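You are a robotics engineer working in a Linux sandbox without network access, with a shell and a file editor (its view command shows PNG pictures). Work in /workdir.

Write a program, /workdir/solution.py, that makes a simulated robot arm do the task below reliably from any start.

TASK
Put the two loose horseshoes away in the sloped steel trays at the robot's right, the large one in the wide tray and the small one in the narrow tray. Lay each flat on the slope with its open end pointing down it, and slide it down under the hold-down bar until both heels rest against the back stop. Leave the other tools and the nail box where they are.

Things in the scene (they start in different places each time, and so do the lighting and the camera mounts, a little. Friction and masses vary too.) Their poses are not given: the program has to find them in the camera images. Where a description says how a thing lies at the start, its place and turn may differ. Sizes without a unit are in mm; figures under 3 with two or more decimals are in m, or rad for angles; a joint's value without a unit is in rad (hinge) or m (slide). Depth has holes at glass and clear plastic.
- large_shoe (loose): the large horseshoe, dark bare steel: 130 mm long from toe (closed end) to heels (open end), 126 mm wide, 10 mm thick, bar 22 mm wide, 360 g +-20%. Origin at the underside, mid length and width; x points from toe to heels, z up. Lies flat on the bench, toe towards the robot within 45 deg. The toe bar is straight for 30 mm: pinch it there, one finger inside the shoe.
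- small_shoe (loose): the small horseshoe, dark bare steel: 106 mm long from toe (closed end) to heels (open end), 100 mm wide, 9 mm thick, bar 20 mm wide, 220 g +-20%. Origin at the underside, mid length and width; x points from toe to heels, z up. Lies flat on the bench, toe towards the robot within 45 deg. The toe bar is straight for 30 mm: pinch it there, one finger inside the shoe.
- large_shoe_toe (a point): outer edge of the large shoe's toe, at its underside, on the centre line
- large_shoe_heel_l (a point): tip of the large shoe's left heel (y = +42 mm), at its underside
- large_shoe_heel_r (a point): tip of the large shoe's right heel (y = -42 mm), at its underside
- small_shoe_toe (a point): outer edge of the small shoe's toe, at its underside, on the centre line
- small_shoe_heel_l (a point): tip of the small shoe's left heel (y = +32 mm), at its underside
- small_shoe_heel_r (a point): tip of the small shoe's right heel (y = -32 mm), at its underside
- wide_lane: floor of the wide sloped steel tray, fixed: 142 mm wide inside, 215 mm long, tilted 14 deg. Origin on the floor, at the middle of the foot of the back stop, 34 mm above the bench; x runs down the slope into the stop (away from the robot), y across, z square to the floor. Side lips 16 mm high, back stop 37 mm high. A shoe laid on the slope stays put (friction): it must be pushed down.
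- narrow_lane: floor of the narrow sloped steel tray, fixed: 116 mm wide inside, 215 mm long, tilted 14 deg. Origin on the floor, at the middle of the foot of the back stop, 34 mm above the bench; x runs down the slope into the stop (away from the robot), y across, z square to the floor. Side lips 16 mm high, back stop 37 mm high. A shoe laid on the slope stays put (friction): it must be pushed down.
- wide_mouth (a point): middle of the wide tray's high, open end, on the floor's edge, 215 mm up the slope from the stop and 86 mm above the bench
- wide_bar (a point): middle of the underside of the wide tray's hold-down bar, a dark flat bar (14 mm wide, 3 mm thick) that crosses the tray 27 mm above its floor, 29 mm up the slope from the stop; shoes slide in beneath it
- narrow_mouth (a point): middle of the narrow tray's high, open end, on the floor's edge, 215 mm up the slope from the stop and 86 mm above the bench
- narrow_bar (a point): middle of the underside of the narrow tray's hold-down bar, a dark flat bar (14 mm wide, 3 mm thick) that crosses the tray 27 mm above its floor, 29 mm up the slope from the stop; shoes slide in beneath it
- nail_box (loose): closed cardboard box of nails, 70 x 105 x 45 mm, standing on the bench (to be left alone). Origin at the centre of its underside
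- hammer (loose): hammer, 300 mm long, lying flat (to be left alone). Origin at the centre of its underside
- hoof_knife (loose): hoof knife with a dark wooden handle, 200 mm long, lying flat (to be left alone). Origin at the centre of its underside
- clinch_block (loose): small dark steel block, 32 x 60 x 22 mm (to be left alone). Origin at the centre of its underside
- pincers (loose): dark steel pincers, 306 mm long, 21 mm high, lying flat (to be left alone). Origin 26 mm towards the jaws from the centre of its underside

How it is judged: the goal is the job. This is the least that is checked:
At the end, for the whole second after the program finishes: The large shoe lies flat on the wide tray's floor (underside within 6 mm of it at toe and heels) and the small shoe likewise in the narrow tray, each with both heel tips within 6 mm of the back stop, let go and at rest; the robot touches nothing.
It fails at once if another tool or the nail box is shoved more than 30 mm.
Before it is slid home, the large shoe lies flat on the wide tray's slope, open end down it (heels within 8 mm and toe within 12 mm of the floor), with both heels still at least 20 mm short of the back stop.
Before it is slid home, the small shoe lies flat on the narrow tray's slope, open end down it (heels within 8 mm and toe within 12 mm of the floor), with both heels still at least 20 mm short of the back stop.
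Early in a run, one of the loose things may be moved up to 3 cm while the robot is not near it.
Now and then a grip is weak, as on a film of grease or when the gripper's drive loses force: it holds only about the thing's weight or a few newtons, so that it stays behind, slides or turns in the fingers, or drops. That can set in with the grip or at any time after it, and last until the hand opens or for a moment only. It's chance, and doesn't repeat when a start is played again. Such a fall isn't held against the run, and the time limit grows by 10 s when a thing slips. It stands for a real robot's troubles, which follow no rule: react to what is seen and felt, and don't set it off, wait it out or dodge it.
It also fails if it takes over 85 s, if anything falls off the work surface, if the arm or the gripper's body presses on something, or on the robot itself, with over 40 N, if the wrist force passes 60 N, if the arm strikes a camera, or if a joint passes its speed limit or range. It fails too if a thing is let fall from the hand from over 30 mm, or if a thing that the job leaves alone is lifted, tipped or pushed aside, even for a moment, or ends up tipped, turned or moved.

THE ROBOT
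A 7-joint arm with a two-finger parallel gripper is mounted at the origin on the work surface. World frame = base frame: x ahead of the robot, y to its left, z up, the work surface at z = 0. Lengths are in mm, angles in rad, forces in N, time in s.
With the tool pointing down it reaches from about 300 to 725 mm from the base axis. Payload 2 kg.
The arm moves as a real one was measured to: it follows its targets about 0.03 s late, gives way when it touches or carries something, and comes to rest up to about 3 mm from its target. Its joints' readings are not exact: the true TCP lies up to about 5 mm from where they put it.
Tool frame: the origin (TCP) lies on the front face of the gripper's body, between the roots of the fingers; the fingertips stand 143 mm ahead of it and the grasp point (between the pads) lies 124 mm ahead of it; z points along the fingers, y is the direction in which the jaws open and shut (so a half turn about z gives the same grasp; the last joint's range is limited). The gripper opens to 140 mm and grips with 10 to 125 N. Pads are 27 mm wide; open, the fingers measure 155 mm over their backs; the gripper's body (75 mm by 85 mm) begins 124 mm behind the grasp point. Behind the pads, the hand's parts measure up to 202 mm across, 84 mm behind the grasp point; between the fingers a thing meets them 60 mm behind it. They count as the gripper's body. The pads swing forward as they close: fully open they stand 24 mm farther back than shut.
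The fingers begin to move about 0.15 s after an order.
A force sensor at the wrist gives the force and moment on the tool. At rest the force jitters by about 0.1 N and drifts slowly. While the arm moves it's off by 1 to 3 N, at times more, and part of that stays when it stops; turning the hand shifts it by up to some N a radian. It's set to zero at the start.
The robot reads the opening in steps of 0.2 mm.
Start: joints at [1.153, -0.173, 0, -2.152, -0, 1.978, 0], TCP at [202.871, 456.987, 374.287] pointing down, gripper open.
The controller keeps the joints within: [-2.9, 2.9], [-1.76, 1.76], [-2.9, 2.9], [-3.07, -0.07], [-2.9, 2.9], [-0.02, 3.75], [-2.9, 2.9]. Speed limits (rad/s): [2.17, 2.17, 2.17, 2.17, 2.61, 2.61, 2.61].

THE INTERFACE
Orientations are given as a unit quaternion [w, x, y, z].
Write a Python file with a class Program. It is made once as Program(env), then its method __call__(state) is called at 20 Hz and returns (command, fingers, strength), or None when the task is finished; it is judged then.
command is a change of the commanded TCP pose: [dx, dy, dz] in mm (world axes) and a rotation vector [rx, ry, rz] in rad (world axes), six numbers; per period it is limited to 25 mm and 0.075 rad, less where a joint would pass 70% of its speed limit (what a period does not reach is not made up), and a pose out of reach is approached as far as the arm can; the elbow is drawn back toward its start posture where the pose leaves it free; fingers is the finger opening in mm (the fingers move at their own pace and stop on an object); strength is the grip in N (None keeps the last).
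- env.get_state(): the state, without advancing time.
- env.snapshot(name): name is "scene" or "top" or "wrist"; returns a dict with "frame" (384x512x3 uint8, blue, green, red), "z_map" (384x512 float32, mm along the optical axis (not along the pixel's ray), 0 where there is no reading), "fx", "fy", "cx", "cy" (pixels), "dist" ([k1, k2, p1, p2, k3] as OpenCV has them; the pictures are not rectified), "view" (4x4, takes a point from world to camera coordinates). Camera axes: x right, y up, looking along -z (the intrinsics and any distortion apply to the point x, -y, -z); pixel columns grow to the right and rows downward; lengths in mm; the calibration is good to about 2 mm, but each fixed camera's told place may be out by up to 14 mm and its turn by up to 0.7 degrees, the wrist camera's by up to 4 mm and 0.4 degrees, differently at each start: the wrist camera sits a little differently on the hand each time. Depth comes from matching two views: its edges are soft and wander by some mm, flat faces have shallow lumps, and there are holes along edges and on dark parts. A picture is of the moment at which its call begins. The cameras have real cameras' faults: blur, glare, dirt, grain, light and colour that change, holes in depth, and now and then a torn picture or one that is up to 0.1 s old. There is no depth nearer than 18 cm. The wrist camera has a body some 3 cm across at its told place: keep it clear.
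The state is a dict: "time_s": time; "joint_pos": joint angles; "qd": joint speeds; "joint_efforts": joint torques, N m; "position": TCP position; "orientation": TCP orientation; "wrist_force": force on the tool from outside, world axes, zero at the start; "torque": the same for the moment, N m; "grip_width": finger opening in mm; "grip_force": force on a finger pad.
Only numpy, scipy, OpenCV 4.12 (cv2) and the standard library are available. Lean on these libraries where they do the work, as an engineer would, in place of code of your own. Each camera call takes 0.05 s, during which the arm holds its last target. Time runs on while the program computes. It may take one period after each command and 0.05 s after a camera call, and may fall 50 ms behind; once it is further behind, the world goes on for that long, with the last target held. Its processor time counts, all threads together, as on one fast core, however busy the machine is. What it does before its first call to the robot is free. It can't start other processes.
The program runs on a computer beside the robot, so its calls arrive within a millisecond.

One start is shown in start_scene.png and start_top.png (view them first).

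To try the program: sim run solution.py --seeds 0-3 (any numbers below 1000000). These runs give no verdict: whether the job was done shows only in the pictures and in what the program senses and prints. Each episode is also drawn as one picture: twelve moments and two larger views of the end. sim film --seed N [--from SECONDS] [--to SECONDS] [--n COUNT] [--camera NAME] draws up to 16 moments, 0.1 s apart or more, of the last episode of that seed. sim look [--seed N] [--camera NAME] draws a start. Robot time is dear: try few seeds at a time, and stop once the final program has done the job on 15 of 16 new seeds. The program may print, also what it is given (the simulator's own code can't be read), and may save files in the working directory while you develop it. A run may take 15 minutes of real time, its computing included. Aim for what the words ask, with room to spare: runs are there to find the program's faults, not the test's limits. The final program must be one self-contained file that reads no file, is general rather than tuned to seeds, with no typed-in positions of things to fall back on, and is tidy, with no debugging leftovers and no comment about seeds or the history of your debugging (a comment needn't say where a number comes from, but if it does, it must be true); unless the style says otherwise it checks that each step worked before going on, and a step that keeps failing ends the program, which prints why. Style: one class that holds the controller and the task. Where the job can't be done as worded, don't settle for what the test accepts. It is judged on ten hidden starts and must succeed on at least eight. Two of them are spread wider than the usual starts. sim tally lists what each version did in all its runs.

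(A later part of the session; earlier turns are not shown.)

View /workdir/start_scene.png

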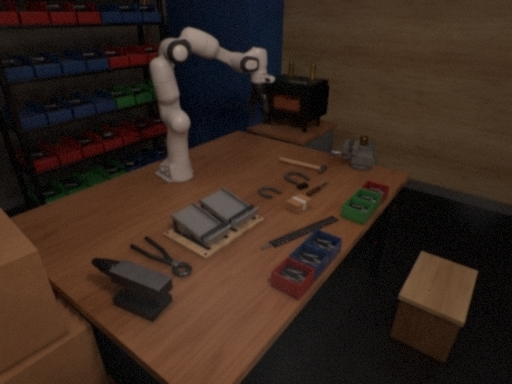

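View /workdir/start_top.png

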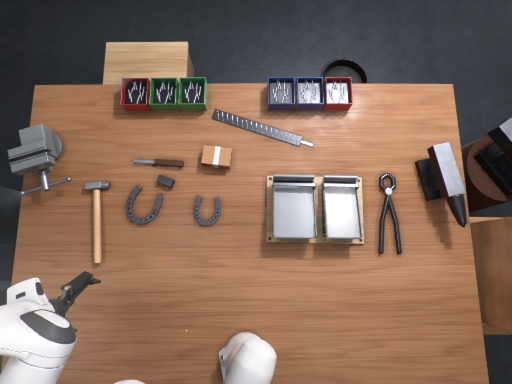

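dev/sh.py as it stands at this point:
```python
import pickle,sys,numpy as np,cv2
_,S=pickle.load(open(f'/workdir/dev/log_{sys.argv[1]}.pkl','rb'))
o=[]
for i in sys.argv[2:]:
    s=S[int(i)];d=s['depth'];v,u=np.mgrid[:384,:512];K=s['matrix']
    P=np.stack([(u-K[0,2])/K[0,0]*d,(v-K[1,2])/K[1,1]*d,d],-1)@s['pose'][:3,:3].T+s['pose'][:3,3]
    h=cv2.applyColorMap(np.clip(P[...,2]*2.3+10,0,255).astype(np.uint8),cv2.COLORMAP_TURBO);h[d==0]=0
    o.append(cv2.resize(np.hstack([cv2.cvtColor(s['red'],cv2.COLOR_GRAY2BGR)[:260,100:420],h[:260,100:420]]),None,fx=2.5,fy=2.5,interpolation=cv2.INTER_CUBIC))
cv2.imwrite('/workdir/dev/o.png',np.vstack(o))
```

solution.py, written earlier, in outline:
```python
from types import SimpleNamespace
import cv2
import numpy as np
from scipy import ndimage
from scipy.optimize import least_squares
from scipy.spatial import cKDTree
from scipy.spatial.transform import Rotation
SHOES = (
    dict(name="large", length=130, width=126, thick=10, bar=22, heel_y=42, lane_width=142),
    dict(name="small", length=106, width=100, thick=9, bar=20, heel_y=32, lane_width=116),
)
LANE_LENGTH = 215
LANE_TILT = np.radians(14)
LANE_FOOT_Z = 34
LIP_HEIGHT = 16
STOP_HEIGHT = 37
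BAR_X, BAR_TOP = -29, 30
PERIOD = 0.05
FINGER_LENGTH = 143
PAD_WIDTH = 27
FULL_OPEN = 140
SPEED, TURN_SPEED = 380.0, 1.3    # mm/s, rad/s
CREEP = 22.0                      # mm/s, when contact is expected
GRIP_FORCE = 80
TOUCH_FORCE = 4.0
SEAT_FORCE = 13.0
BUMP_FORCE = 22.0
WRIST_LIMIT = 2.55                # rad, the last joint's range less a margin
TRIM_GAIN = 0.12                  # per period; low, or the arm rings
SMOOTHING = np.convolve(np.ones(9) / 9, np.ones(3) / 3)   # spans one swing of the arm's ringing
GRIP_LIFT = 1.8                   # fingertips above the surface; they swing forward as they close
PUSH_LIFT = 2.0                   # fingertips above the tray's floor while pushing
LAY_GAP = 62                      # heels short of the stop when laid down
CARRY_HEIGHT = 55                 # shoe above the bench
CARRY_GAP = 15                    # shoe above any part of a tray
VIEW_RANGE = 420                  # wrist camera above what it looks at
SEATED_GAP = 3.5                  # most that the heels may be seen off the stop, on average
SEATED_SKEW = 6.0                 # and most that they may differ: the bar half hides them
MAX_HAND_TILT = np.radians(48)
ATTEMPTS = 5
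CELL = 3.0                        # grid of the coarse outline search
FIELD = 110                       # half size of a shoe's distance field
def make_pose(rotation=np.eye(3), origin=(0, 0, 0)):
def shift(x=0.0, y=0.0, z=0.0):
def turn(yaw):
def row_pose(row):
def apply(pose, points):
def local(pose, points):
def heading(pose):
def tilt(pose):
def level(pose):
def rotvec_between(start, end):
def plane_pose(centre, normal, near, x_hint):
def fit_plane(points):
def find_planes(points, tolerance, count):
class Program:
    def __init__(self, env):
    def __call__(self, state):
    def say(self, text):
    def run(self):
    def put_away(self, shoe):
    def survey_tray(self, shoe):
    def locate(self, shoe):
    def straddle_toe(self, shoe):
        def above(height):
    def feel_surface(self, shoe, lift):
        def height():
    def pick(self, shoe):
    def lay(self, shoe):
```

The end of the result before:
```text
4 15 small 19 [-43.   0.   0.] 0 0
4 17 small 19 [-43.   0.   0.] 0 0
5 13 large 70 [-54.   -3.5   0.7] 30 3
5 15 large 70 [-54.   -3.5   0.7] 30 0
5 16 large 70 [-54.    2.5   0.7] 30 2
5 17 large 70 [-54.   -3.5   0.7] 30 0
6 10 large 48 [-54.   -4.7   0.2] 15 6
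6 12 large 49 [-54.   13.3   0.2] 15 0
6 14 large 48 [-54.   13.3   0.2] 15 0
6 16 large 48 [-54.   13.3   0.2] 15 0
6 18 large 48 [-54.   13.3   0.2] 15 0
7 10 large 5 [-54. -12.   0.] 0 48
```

```bash
cd /workdir; t(){ python3 dev/mk.py dev/drop.py; echo "PLAN=$1" >> dev/trial.py; sim run dev/trial.py --seeds $2; }
t "dict(large=110)" 5 | tail -n +16; python3 dev/mk.py; sim run dev/trial.py --seeds 10-15 > dev/r10.txt; grep -v -e creep -e '\] lane' dev/r10.txt | cut -c1-150
```

```text
     24.5 s    [7] lane [ 577.1 -309.2   34.2] yaw -15.8 tilt 14.0 | vs guess [ 0.1  0.7 -0. ] yaw 0.2 tilt 0.0
     24.5 s  small shoe is home, heel gaps [1.5 1.1] mm
     28.0 s    [8] large [433.3 354.5   0.2] yaw -9.1 tilt 0.1 | vs guess [15.4 -8.5  0.2] yaw 2.9 tilt 0.1
     29.8 s    [9] large [434.5 354.5   0.2] yaw -8.6 tilt 0.0 | vs guess [1.2 0.3 0. ] yaw 0.5 tilt 0.1
     32.5 s    creep True at [380.3 363.3   1.6] F [-1.8 -1.7 11.6]
     35.1 s  FORCED DROP y=100
     35.8 s  large shoe: it slipped on the way
     39.0 s    [10] large None
     40.3 s    [11] large None
     47.0 s    [13] large [451.7  -6.6  59.5] yaw -29.4 tilt 69.3 | vs guess [-33.2  16.   59.5] yaw 18.6 tilt 69.3
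     49.7 s    [14] large [452.1 -10.4  59.2] yaw -27.9 tilt 69.2 | vs guess [ 1.8 -0.1 -3.4] yaw 2.0 tilt 0.7
     52.5 s    creep False at [411.6  12.5  27.7] F [ 0.1  0.6 -0.4]
     57.8 s    [15] large [ 511.3 -117.2   92.1] yaw -14.4 tilt 11.3 | vs guess [ 2.5 -1.5 -3.1] yaw 1.7 tilt 3.1
     60.7 s    creep True at [454.7 -93.2  88.7] F [ 1.2 -1.8  1.9]
     61.1 s    [16] large [ 502.2 -114.5   65.5] yaw -15.3 tilt 13.8 | vs guess [ 1.  -0.1  0.9] yaw 0.9 tilt 0.2
     61.1 s  large shoe: its toe is not between the fingers
     64.5 s    [17] large [ 499.5 -114.5   65.4] yaw -18.4 tilt 14.0 | vs guess [-2.5 -0.7 -0.7] yaw -3.0 tilt 0.2
     64.5 s    [17] lane [ 619.3 -148.8   34.2] yaw -16.3 tilt 14.0 | vs guess [-0.  -0.3  0. ] yaw -0.0 tilt 0.0
     65.7 s    [18] large [ 500.5 -114.8   65.5] yaw -17.5 tilt 14.0 | vs guess [1.  0.1 0.4] yaw 0.9 tilt 0.1
     68.9 s    creep True at [450.8 -97.8  80.1] F [ 1.8 -0.2  9.3]
     71.6 s    creep True at [ 519.8 -117.9   64.2] F [-11.3   3.1   7.6]
     73.9 s    [19] large [ 558.1 -128.5   50.4] yaw -16.3 tilt 14.0 | vs guess [-1.2  2.3  0.1] yaw -0.1 tilt 0.1
     73.9 s    [19] lane [ 619.6 -148.2   34.2] yaw -16.1 tilt 14.0 | vs guess [0.  0.6 0.1] yaw 0.1 tilt 0.1
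     73.9 s  large shoe is home, heel gaps [1.4 1.7] mm
     73.9 s  both shoes are home
    log 8 fix [2.7 1.1 0. ] q7 [-2.   0.2]
seed 5 drawn, picture: /workdir/pics/film_10_5.png
1 run
seed 10: stopped at 85.00 s: out of time (85.0 s, 7.3 s of it while the program computed)
  peaks (forces smoothed over 0.04 s; joint_speed as a share of its limit): {'wrist_N': 2.96, 'joint_speed': 0.78}
  printed:
      8.8 s    [3] large None
     11.5 s    [4] large None
     19.5 s    [6] large None
     22.1 s    [7] large None
     22.1 s  large shoe: cannot find it
     25.9 s    [8] large None
     28.5 s    [9] large None
     36.5 s    [11] large None
     39.1 s    [12] large None
     39.1 s  large shoe: cannot find it
     43.1 s    [13] large None
     45.7 s    [14] large None
     53.8 s    [16] large None
     56.6 s    [17] large None
     56.6 s  large shoe: cannot find it
     60.7 s    [18] large None
     63.4 s    [19] large None
     71.5 s    [21] large None
     74.1 s    [22] large None
     74.1 s  large shoe: cannot find it
     78.0 s    [23] large None
     80.6 s    [24] large None
seed 11: ran (47.92 s, 4.07 s of it while the program computed)
  peaks (forces smoothed over 0.04 s; joint_speed as a share of its limit): {'wrist_N': 12.71, 'joint_speed': 0.44}
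  printed:
      8.4 s    [3] large [487.   25.4   0. ] yaw 14.4 tilt 0.2 | vs guess [ -0.4 -23.7   0. ] yaw -3.6 tilt 0.2
      9.7 s    [4] large [487.9  25.3   0.1] yaw 15.5 tilt 0.1 | vs guess [ 0.9 -0.3  0.1] yaw 1.2 tilt 0.1
     15.7 s    [5] large [ 475.8 -222.1   90.9] yaw -22.1 tilt 14.7 | vs guess [ 1.5 -0.8 -1.9] yaw 1.2 tilt 0.6
     18.6 s    [6] large [ 468.7 -218.8   65.2] yaw -22.9 tilt 14.1 | vs guess [-0.5  0.2  0.3] yaw 0.5 tilt 0.1
     18.6 s  large shoe lies on the slope, 62 mm short of the stop
     24.4 s    [7] large [ 523.3 -242.4   50.2] yaw -24.6 tilt 14.0 | vs guess [-0.7  0.3  0.1] yaw -1.1 tilt 0.1
     24.4 s  large shoe is home, heel gaps [0.7 2.6] mm
     27.8 s    [8] small [423.9 306.1   0.1] yaw 13.0 tilt 0.1 | vs guess [ 6.1 -4.2  0.1] yaw 1.0 tilt 0.1
     29.6 s    [9] small [424.5 306.3   0.1] yaw 13.0 tilt 0.0 | vs guess [ 0.7  0.1 -0. ] yaw -0.1 tilt 0.1
     37.1 s    [10] small [ 428.1 -386.2   88.5] yaw -22.2 tilt 14.7 | vs guess [ 0.4 -0.4 -2. ] yaw 0.3 tilt 0.9
     40.2 s    [11] small [ 421.4 -384.    62.2] yaw -21.6 tilt 14.1 | vs guess [-0.5  0.2  0.3] yaw 0.8 tilt 0.1
     40.2 s  small shoe lies on the slope, 62 mm short of the stop
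     46.4 s    [12] small [ 477.1 -406.6   47.1] yaw -22.9 tilt 14.1 | vs guess [-0.3  0.7  0.1] yaw -0.4 tilt 0.2
     46.4 s  small shoe is home, heel gaps [0.1 0.6] mm
     46.4 s  both shoes are home
    log 10 fix [-3.   1.6  0. ] q7 [-1.9 -0. ]
seed 12: ran (55.42 s, 5.67 s of it while the program computed)
  peaks (forces smoothed over 0.04 s; joint_speed as a share of its limit): {'wrist_N': 14.8, 'joint_speed': 0.56}
  printed:
      9.2 s    [3] large [502.9 229.3   0.1] yaw 15.8 tilt 0.1 | vs guess [25.  -6.7  0.1] yaw -2.2 tilt 0.1
     10.4 s    [4] large [503.9 229.4   0.1] yaw 16.8 tilt 0.1 | vs guess [ 1.  -0.2  0. ] yaw 1.1 tilt 0.0
     17.0 s    [5] large [ 504.6 -261.9   89.9] yaw -16.9 tilt 14.8 | vs guess [ 3.3 -0.9 -1.5] yaw 2.1 tilt 0.7
     20.0 s    [6] large [ 495.2 -258.5   65.4] yaw -19.2 tilt 14.0 | vs guess [-0.7  0.3  0.6] yaw -0.1 tilt 0.1
     20.0 s  large shoe lies on the slope, 63 mm short of the stop
     26.4 s    [7] large [ 553.  -275.1   49.9] yaw -18.6 tilt 14.0 | vs guess [0.2 3.5 0.1] yaw 0.6 tilt 0.1
     26.4 s  large shoe is home, heel gaps [1.2 0.6] mm
     30.0 s    [8] small [488.8 418.    0.1] yaw -0.4 tilt 0.1 | vs guess [ 5.8 -5.   0.1] yaw -0.4 tilt 0.1
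     31.9 s    [9] small [489.9 417.8   0.1] yaw 1.1 tilt 0.1 | vs guess [ 1.2 -0.1  0. ] yaw 1.5 tilt 0.0
     35.2 s  small shoe: bad grip (23.2 mm, 9 N)
     37.3 s    [10] small [487.4 417.8   0.1] yaw -0.6 tilt 0.1 | vs guess [-1.4 -0.2  0. ] yaw -0.2 tilt 0.0
     38.5 s    [11] small [488.3 418.    0.1] yaw 0.2 tilt 0.1 | vs guess [ 0.9  0.2 -0. ] yaw 0.8 tilt 0.1
     44.5 s    [12] small [ 562.7 -103.8   89.1] yaw -17.5 tilt 14.4 | vs guess [ 2.9  0.2 -0.3] yaw 0.6 tilt 0.4
     47.6 s    [13] small [ 552.7 -101.9   62.7] yaw -17.4 tilt 14.1 | vs guess [-1.2  0.4  0.6] yaw 0.7 tilt 0.1
     47.6 s  small shoe lies on the slope, 63 mm short of the stop
     53.6 s    [14] small [ 610.6 -120.9   47. ] yaw -18.6 tilt 14.1 | vs guess [0.3 0.4 0.1] yaw -0.5 tilt 0.2
     53.6 s  small shoe is home, heel gaps [0.4 0.9] mm
     53.6 s  both shoes are home
    log 11 fix [ 1.3 -0.1  0. ] q7 [-1.8  0. ]
seed 13: ran (48.39 s, 4.89 s of it while the program computed)
  peaks (forces smoothed over 0.04 s; joint_speed as a share of its limit): {'wrist_N': 14.6, 'joint_speed': 0.51}
  printed:
      9.1 s    [3] large [515.3 206.2   0.1] yaw -10.9 tilt 0.1 | vs guess [ 0.1 -3.9  0.1] yaw 1.1 tilt 0.1
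     10.2 s    [4] large [515.9 205.9   0.1] yaw -9.7 tilt 0.0 | vs guess [ 0.6 -0.2  0. ] yaw 1.1 tilt 0.1
     16.8 s    [5] large [ 518.6 -279.8   89.7] yaw -16.5 tilt 14.7 | vs guess [ 2.6 -0.1 -1.9] yaw -0.1 tilt 0.7
     19.9 s    [6] large [ 509.6 -278.3   65.2] yaw -15.8 tilt 14.0 | vs guess [-0.3 -0.2  0.5] yaw 0.7 tilt 0.1
     19.9 s  large shoe lies on the slope, 62 mm short of the stop
     25.5 s    [7] large [ 567.4 -293.4   50. ] yaw -16.2 tilt 14.0 | vs guess [-0.1  1.8  0.1] yaw 0.3 tilt 0.1
     25.5 s  large shoe is home, heel gaps [1.5 0.7] mm
     29.0 s    [8] small [402.3 333.7   0. ] yaw -10.7 tilt 0.2 | vs guess [ 16.9 -20.2   0. ] yaw 1.3 tilt 0.2
     30.9 s    [9] small [402.9 333.8   0.1] yaw -10.0 tilt 0.1 | vs guess [0.6 0.2 0.1] yaw 0.7 tilt 0.1
     37.8 s    [10] small [ 567.5 -117.8   87.7] yaw -14.4 tilt 14.5 | vs guess [ 1.8 -0.2 -1.6] yaw 0.4 tilt 0.6
     41.0 s    [11] small [ 559.  -116.3   62.5] yaw -14.7 tilt 14.1 | vs guess [-1.   0.5  0.6] yaw 0.1 tilt 0.1
     41.0 s  small shoe lies on the slope, 63 mm short of the stop
     46.8 s    [12] small [ 618.1 -130.4   47. ] yaw -15.4 tilt 14.0 | vs guess [-0.1  2.   0.2] yaw -0.5 tilt 0.1
     46.8 s  small shoe is home, heel gaps [0.5 0.9] mm
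     46.8 s  both shoes are home
    log 9 fix [0.3 2.6 0. ] q7 [-1.8 -0. ]
seed 14: ran (45.53 s, 4.62 s of it while the program computed)
  peaks (forces smoothed over 0.04 s; joint_speed as a share of its limit): {'wrist_N': 15.03, 'joint_speed': 0.51}
  printed:
      8.2 s    [3] small [497.5 210.3   0.1] yaw -9.6 tilt 0.1 | vs guess [ -6.8 -13.4   0.1] yaw 2.4 tilt 0.1
      9.5 s    [4] small [497.3 210.    0.1] yaw -9.0 tilt 0.1 | vs guess [-0.1 -0.4 -0. ] yaw 0.6 tilt 0.2
     15.7 s    [5] small [ 570.2 -200.5   86.9] yaw 2.2 tilt 14.6 | vs guess [ 2.9 -0.2 -2.3] yaw 1.4 tilt 0.7
     18.9 s    [6] small [ 559.8 -200.7   62. ] yaw 0.6 tilt 14.1 | vs guess [-0.6  0.3  0.3] yaw -0.0 tilt 0.2
     18.9 s  small shoe lies on the slope, 63 mm short of the stop
     24.5 s    [7] small [ 620.4 -200.4   46.7] yaw -0.1 tilt 14.1 | vs guess [ 0.8 -0.   0.1] yaw -0.7 tilt 0.2
     24.5 s  small shoe is home, heel gaps [0.5 1.2] mm
     27.9 s    [8] large [478.6 458.9   0.1] yaw -37.0 tilt 0.0 | vs guess [ 5.5 -0.4  0.1] yaw -7.0 tilt 0.0
     29.2 s    [9] large [478.8 459.6  -0. ] yaw -36.0 tilt 0.1 | vs guess [-0.2  0.6 -0.1] yaw 1.0 tilt 0.1
     35.5 s    [10] large [553.8 -29.7  91. ] yaw 2.0 tilt 14.5 | vs guess [ 1.8  0.9 -0.5] yaw -0.2 tilt 0.6
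     38.4 s    [11] large [545.2 -32.6  64.7] yaw 4.5 tilt 14.1 | vs guess [ 0.1 -0.4  0.3] yaw 2.3 tilt 0.1
     38.4 s  large shoe lies on the slope, 60 mm short of the stop
     44.0 s    [12] large [605.4 -28.9  49.5] yaw 2.7 tilt 14.0 | vs guess [1.1 1.1 0.1] yaw 0.6 tilt 0.0
     44.0 s  large shoe is home, heel gaps [ 0.9 -0.2] mm
     44.0 s  both shoes are home
    log 12 fix [-0.9  2.   0. ] q7 [-1.9  0. ]
seed 15: ran (48.53 s, 3.92 s of it while the program computed)
  peaks (forces smoothed over 0.04 s; joint_speed as a share of its limit): {'wrist_N': 15.3, 'joint_speed': 0.57}
  printed:
      9.1 s    [3] large [513.  190.4   0. ] yaw -4.1 tilt 0.0 | vs guess [-15.3 -27.3   0. ] yaw 1.9 tilt 0.0
     10.3 s    [4] large [513.6 190.    0.1] yaw -2.6 tilt 0.1 | vs guess [ 0.6 -0.4  0.1] yaw 1.5 tilt 0.1
     16.3 s    [5] large [ 556.8 -169.1   90.4] yaw -21.3 tilt 14.9 | vs guess [ 2.5 -0.3 -1.5] yaw 0.8 tilt 0.8
     19.1 s    [6] large [ 548.7 -166.3   65.4] yaw -20.8 tilt 14.1 | vs guess [-0.2 -0.3  0.7] yaw 1.4 tilt 0.2
     19.1 s  large shoe lies on the slope, 61 mm short of the stop
     24.6 s    [7] large [ 603.2 -188.4   50.3] yaw -22.8 tilt 13.9 | vs guess [-0.5 -0.1  0.2] yaw -0.5 tilt 0.1
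     24.6 s  large shoe is home, heel gaps [1.6 2.5] mm
     28.1 s    [8] small [372.3 374.1   0. ] yaw 15.2 tilt 0.2 | vs guess [-4.8  3.8  0. ] yaw -2.8 tilt 0.2
     29.9 s    [9] small [373.3 374.4   0.2] yaw 16.7 tilt 0.0 | vs guess [ 1.1 -0.1  0.1] yaw 1.4 tilt 0.2
     37.4 s    [10] small [ 505.6 -326.6   88.1] yaw -20.8 tilt 14.3 | vs guess [ 2.6 -0.1 -1.5] yaw 0.6 tilt 0.5
     40.4 s    [11] small [ 496.6 -324.4   62.6] yaw -21.0 tilt 14.1 | vs guess [-0.7  0.2  0.6] yaw 0.5 tilt 0.3
     40.4 s  small shoe lies on the slope, 62 mm short of the stop
     47.0 s    [12] small [ 552.7 -346.    47.3] yaw -22.2 tilt 14.1 | vs guess [-0.3  0.7  0.2] yaw -0.7 tilt 0.1
     47.0 s  small shoe is home, heel gaps [0.8 1.7] mm
     47.0 s  both shoes are home
    log 13 fix [ 0.2 -3.4  0. ] q7 [-1.8  0. ]
seed 10 drawn, picture: /workdir/pics/film_16_10.png
seed 11 drawn, picture: /workdir/pics/film_16_11.png
seed 12 drawn, picture: /workdir/pics/film_16_12.png
seed 13 drawn, picture: /workdir/pics/film_16_13.png
seed 14 drawn, picture: /workdir/pics/film_16_14.png
seed 15 drawn, picture: /workdir/pics/film_16_15.png
6 run
```

View /workdir/pics/film_16_10.png

```bash
cd /workdir; python3 dev/sh.py 8 10 11; cat > dev/captop.py <<'E'
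import pickle,os,time
class Program:
    def __init__(s,env): s.env=env
    def __call__(s,st):
        d=dict(top=[s.env.snapshot('top') for _ in range(5)],wrist=[s.env.snapshot('wrist') for _ in range(3)],state=st)
        pickle.dump(d,open(f'/workdir/dev/top_{int(d["top"][0]["frame"].sum())}.pkl','wb'));print(int(d["top"][0]["frame"].sum()))
E
sim run dev/captop.py --seeds 10 | head -5
```

View /workdir/dev/o.png

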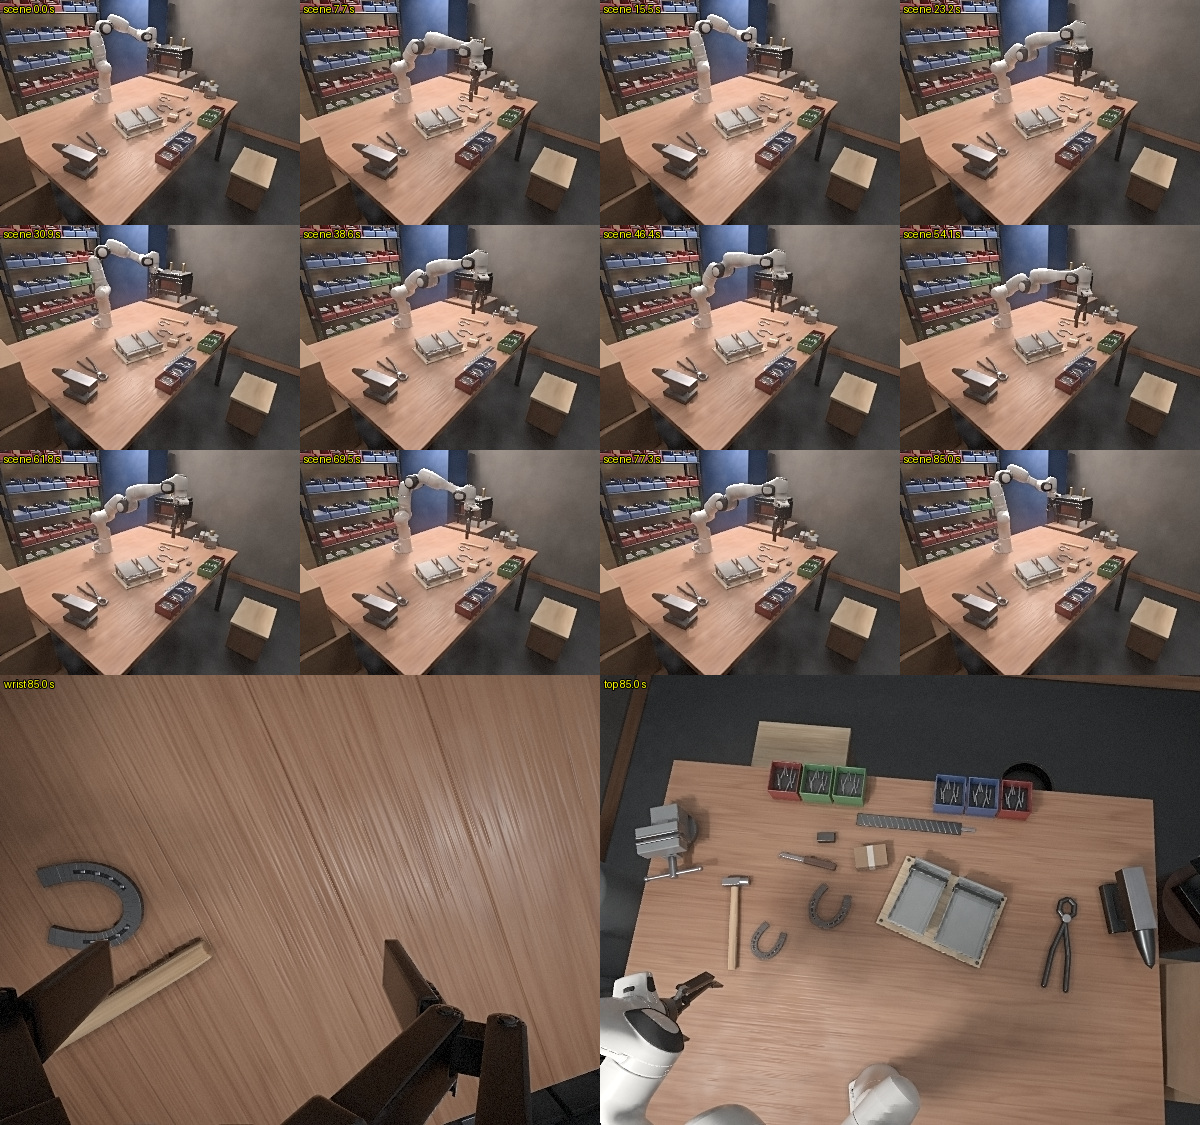

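```text
seed 10: ran (1.7 s)
  peaks (forces smoothed over 0.04 s; joint_speed as a share of its limit): {'wrist_N': 0.04, 'joint_speed': 0.0}
  printed:
    82652311
1 run
```

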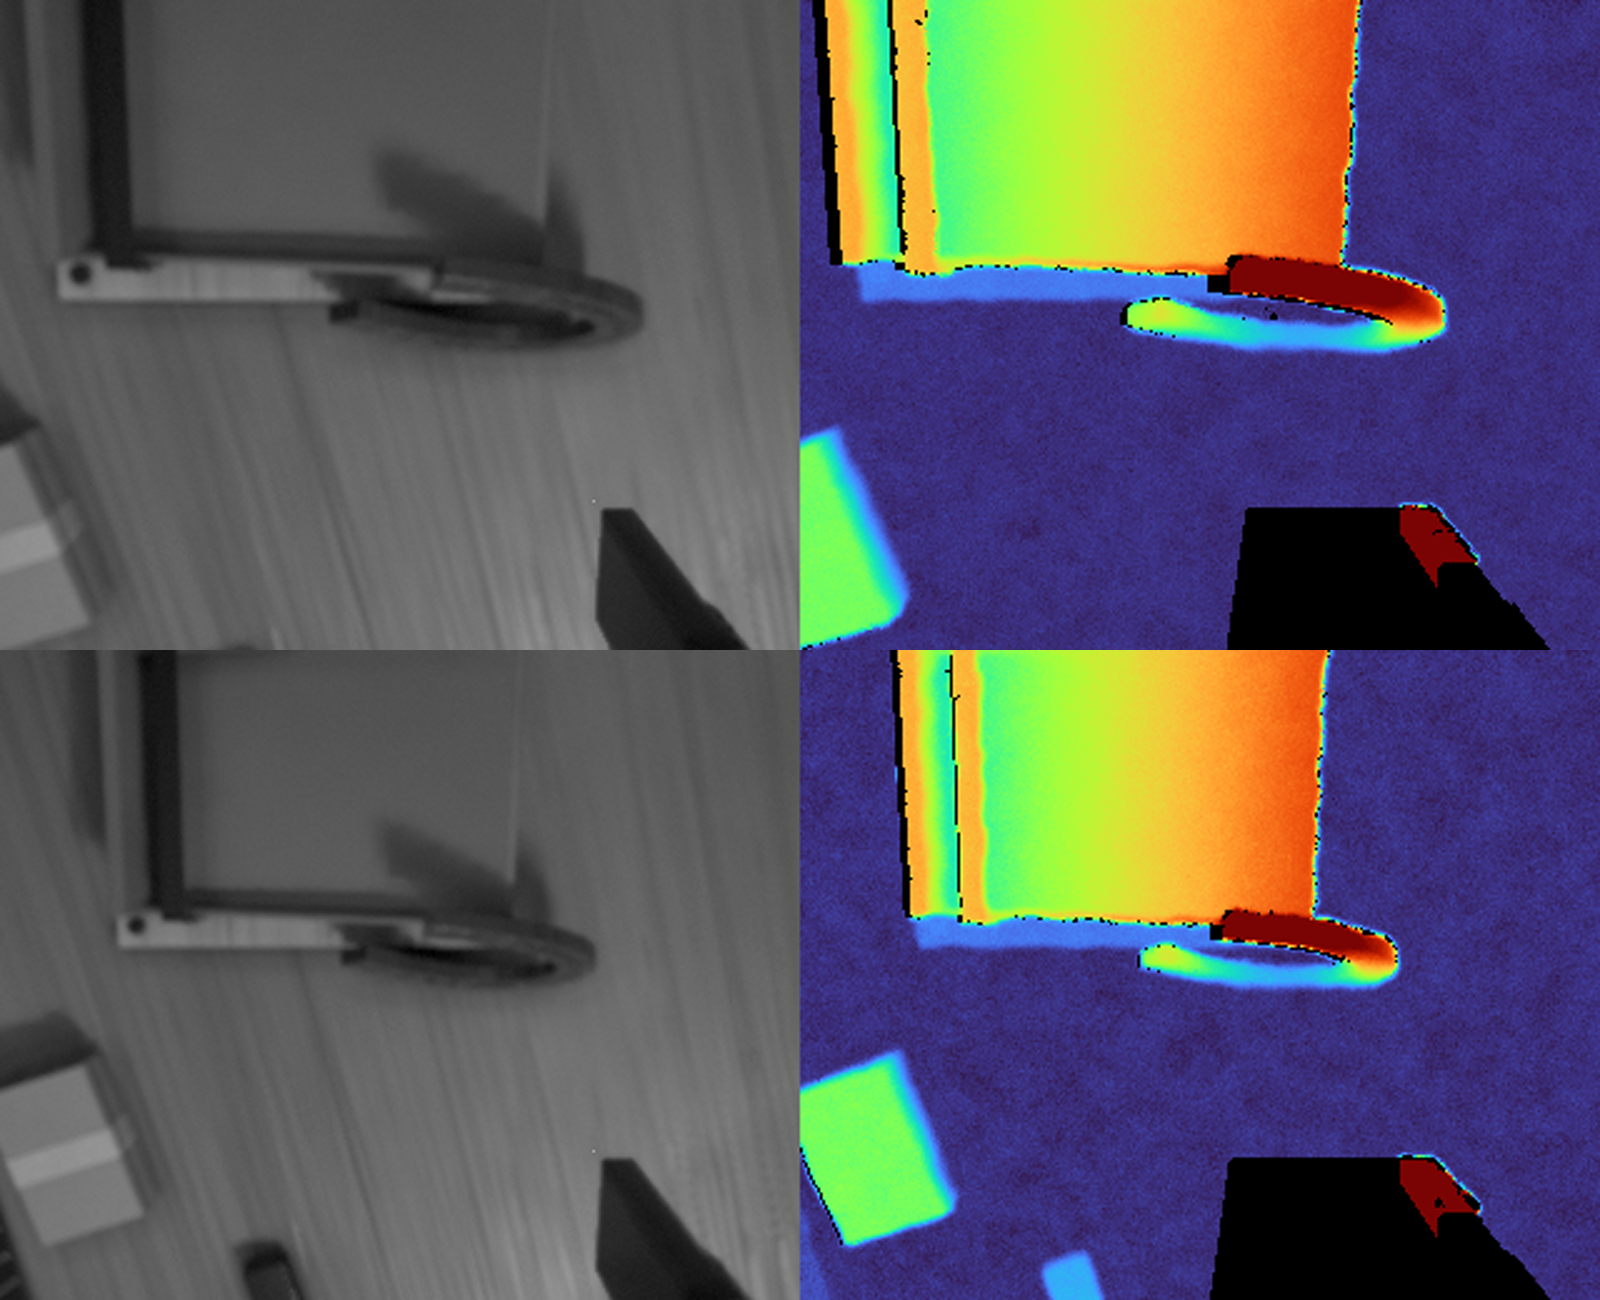

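```bash
cd /workdir; cat > dev/off3.py <<'E'
import sys,pickle,numpy as np,glob
sys.path.insert(0,'/workdir');np.set_printoptions(precision=2,suppress=True)
from solution import *
d=pickle.load(open(glob.glob('dev/top_*.pkl')[0],'rb'))
class E:
    i=0
    def snapshot(s,n): s.i+=1;return d[n][s.i%len(d[n])]
    def get_state(s): return d['state']
p=Program(E());s=p.shoot('top',5);p.spot_shoes(s,p.shoes)
for sh in p.shoes: print(sh.pose[:3,3],heading(sh.pose))
h=p.sample(s,s.depth,shift(450,0,0),560,3.);h=np.clip((h[1]-h[0])*8+50,0,255).astype(np.uint8)
r=p.sample(s,s.red,shift(450,0,10),560,3.)[0]
cv2.imwrite('dev/o.png',np.vstack([cv2.resize(d['top'][0]['frame'][60:300],None,fx=3,fy=3,interpolation=cv2.INTER_CUBIC),cv2.resize(np.hstack([cv2.cvtColor(r.astype(np.uint8),cv2.COLOR_GRAY2BGR),cv2.applyColorMap(h,cv2.COLORMAP_TURBO)]),(1536,768))]))
E
python3 dev/off3.py
```

View /workdir/dev/o.png

```text
[726.  84.   0.] 1.6755160819145565
[423. 387.   0.] -0.418879020478639
```

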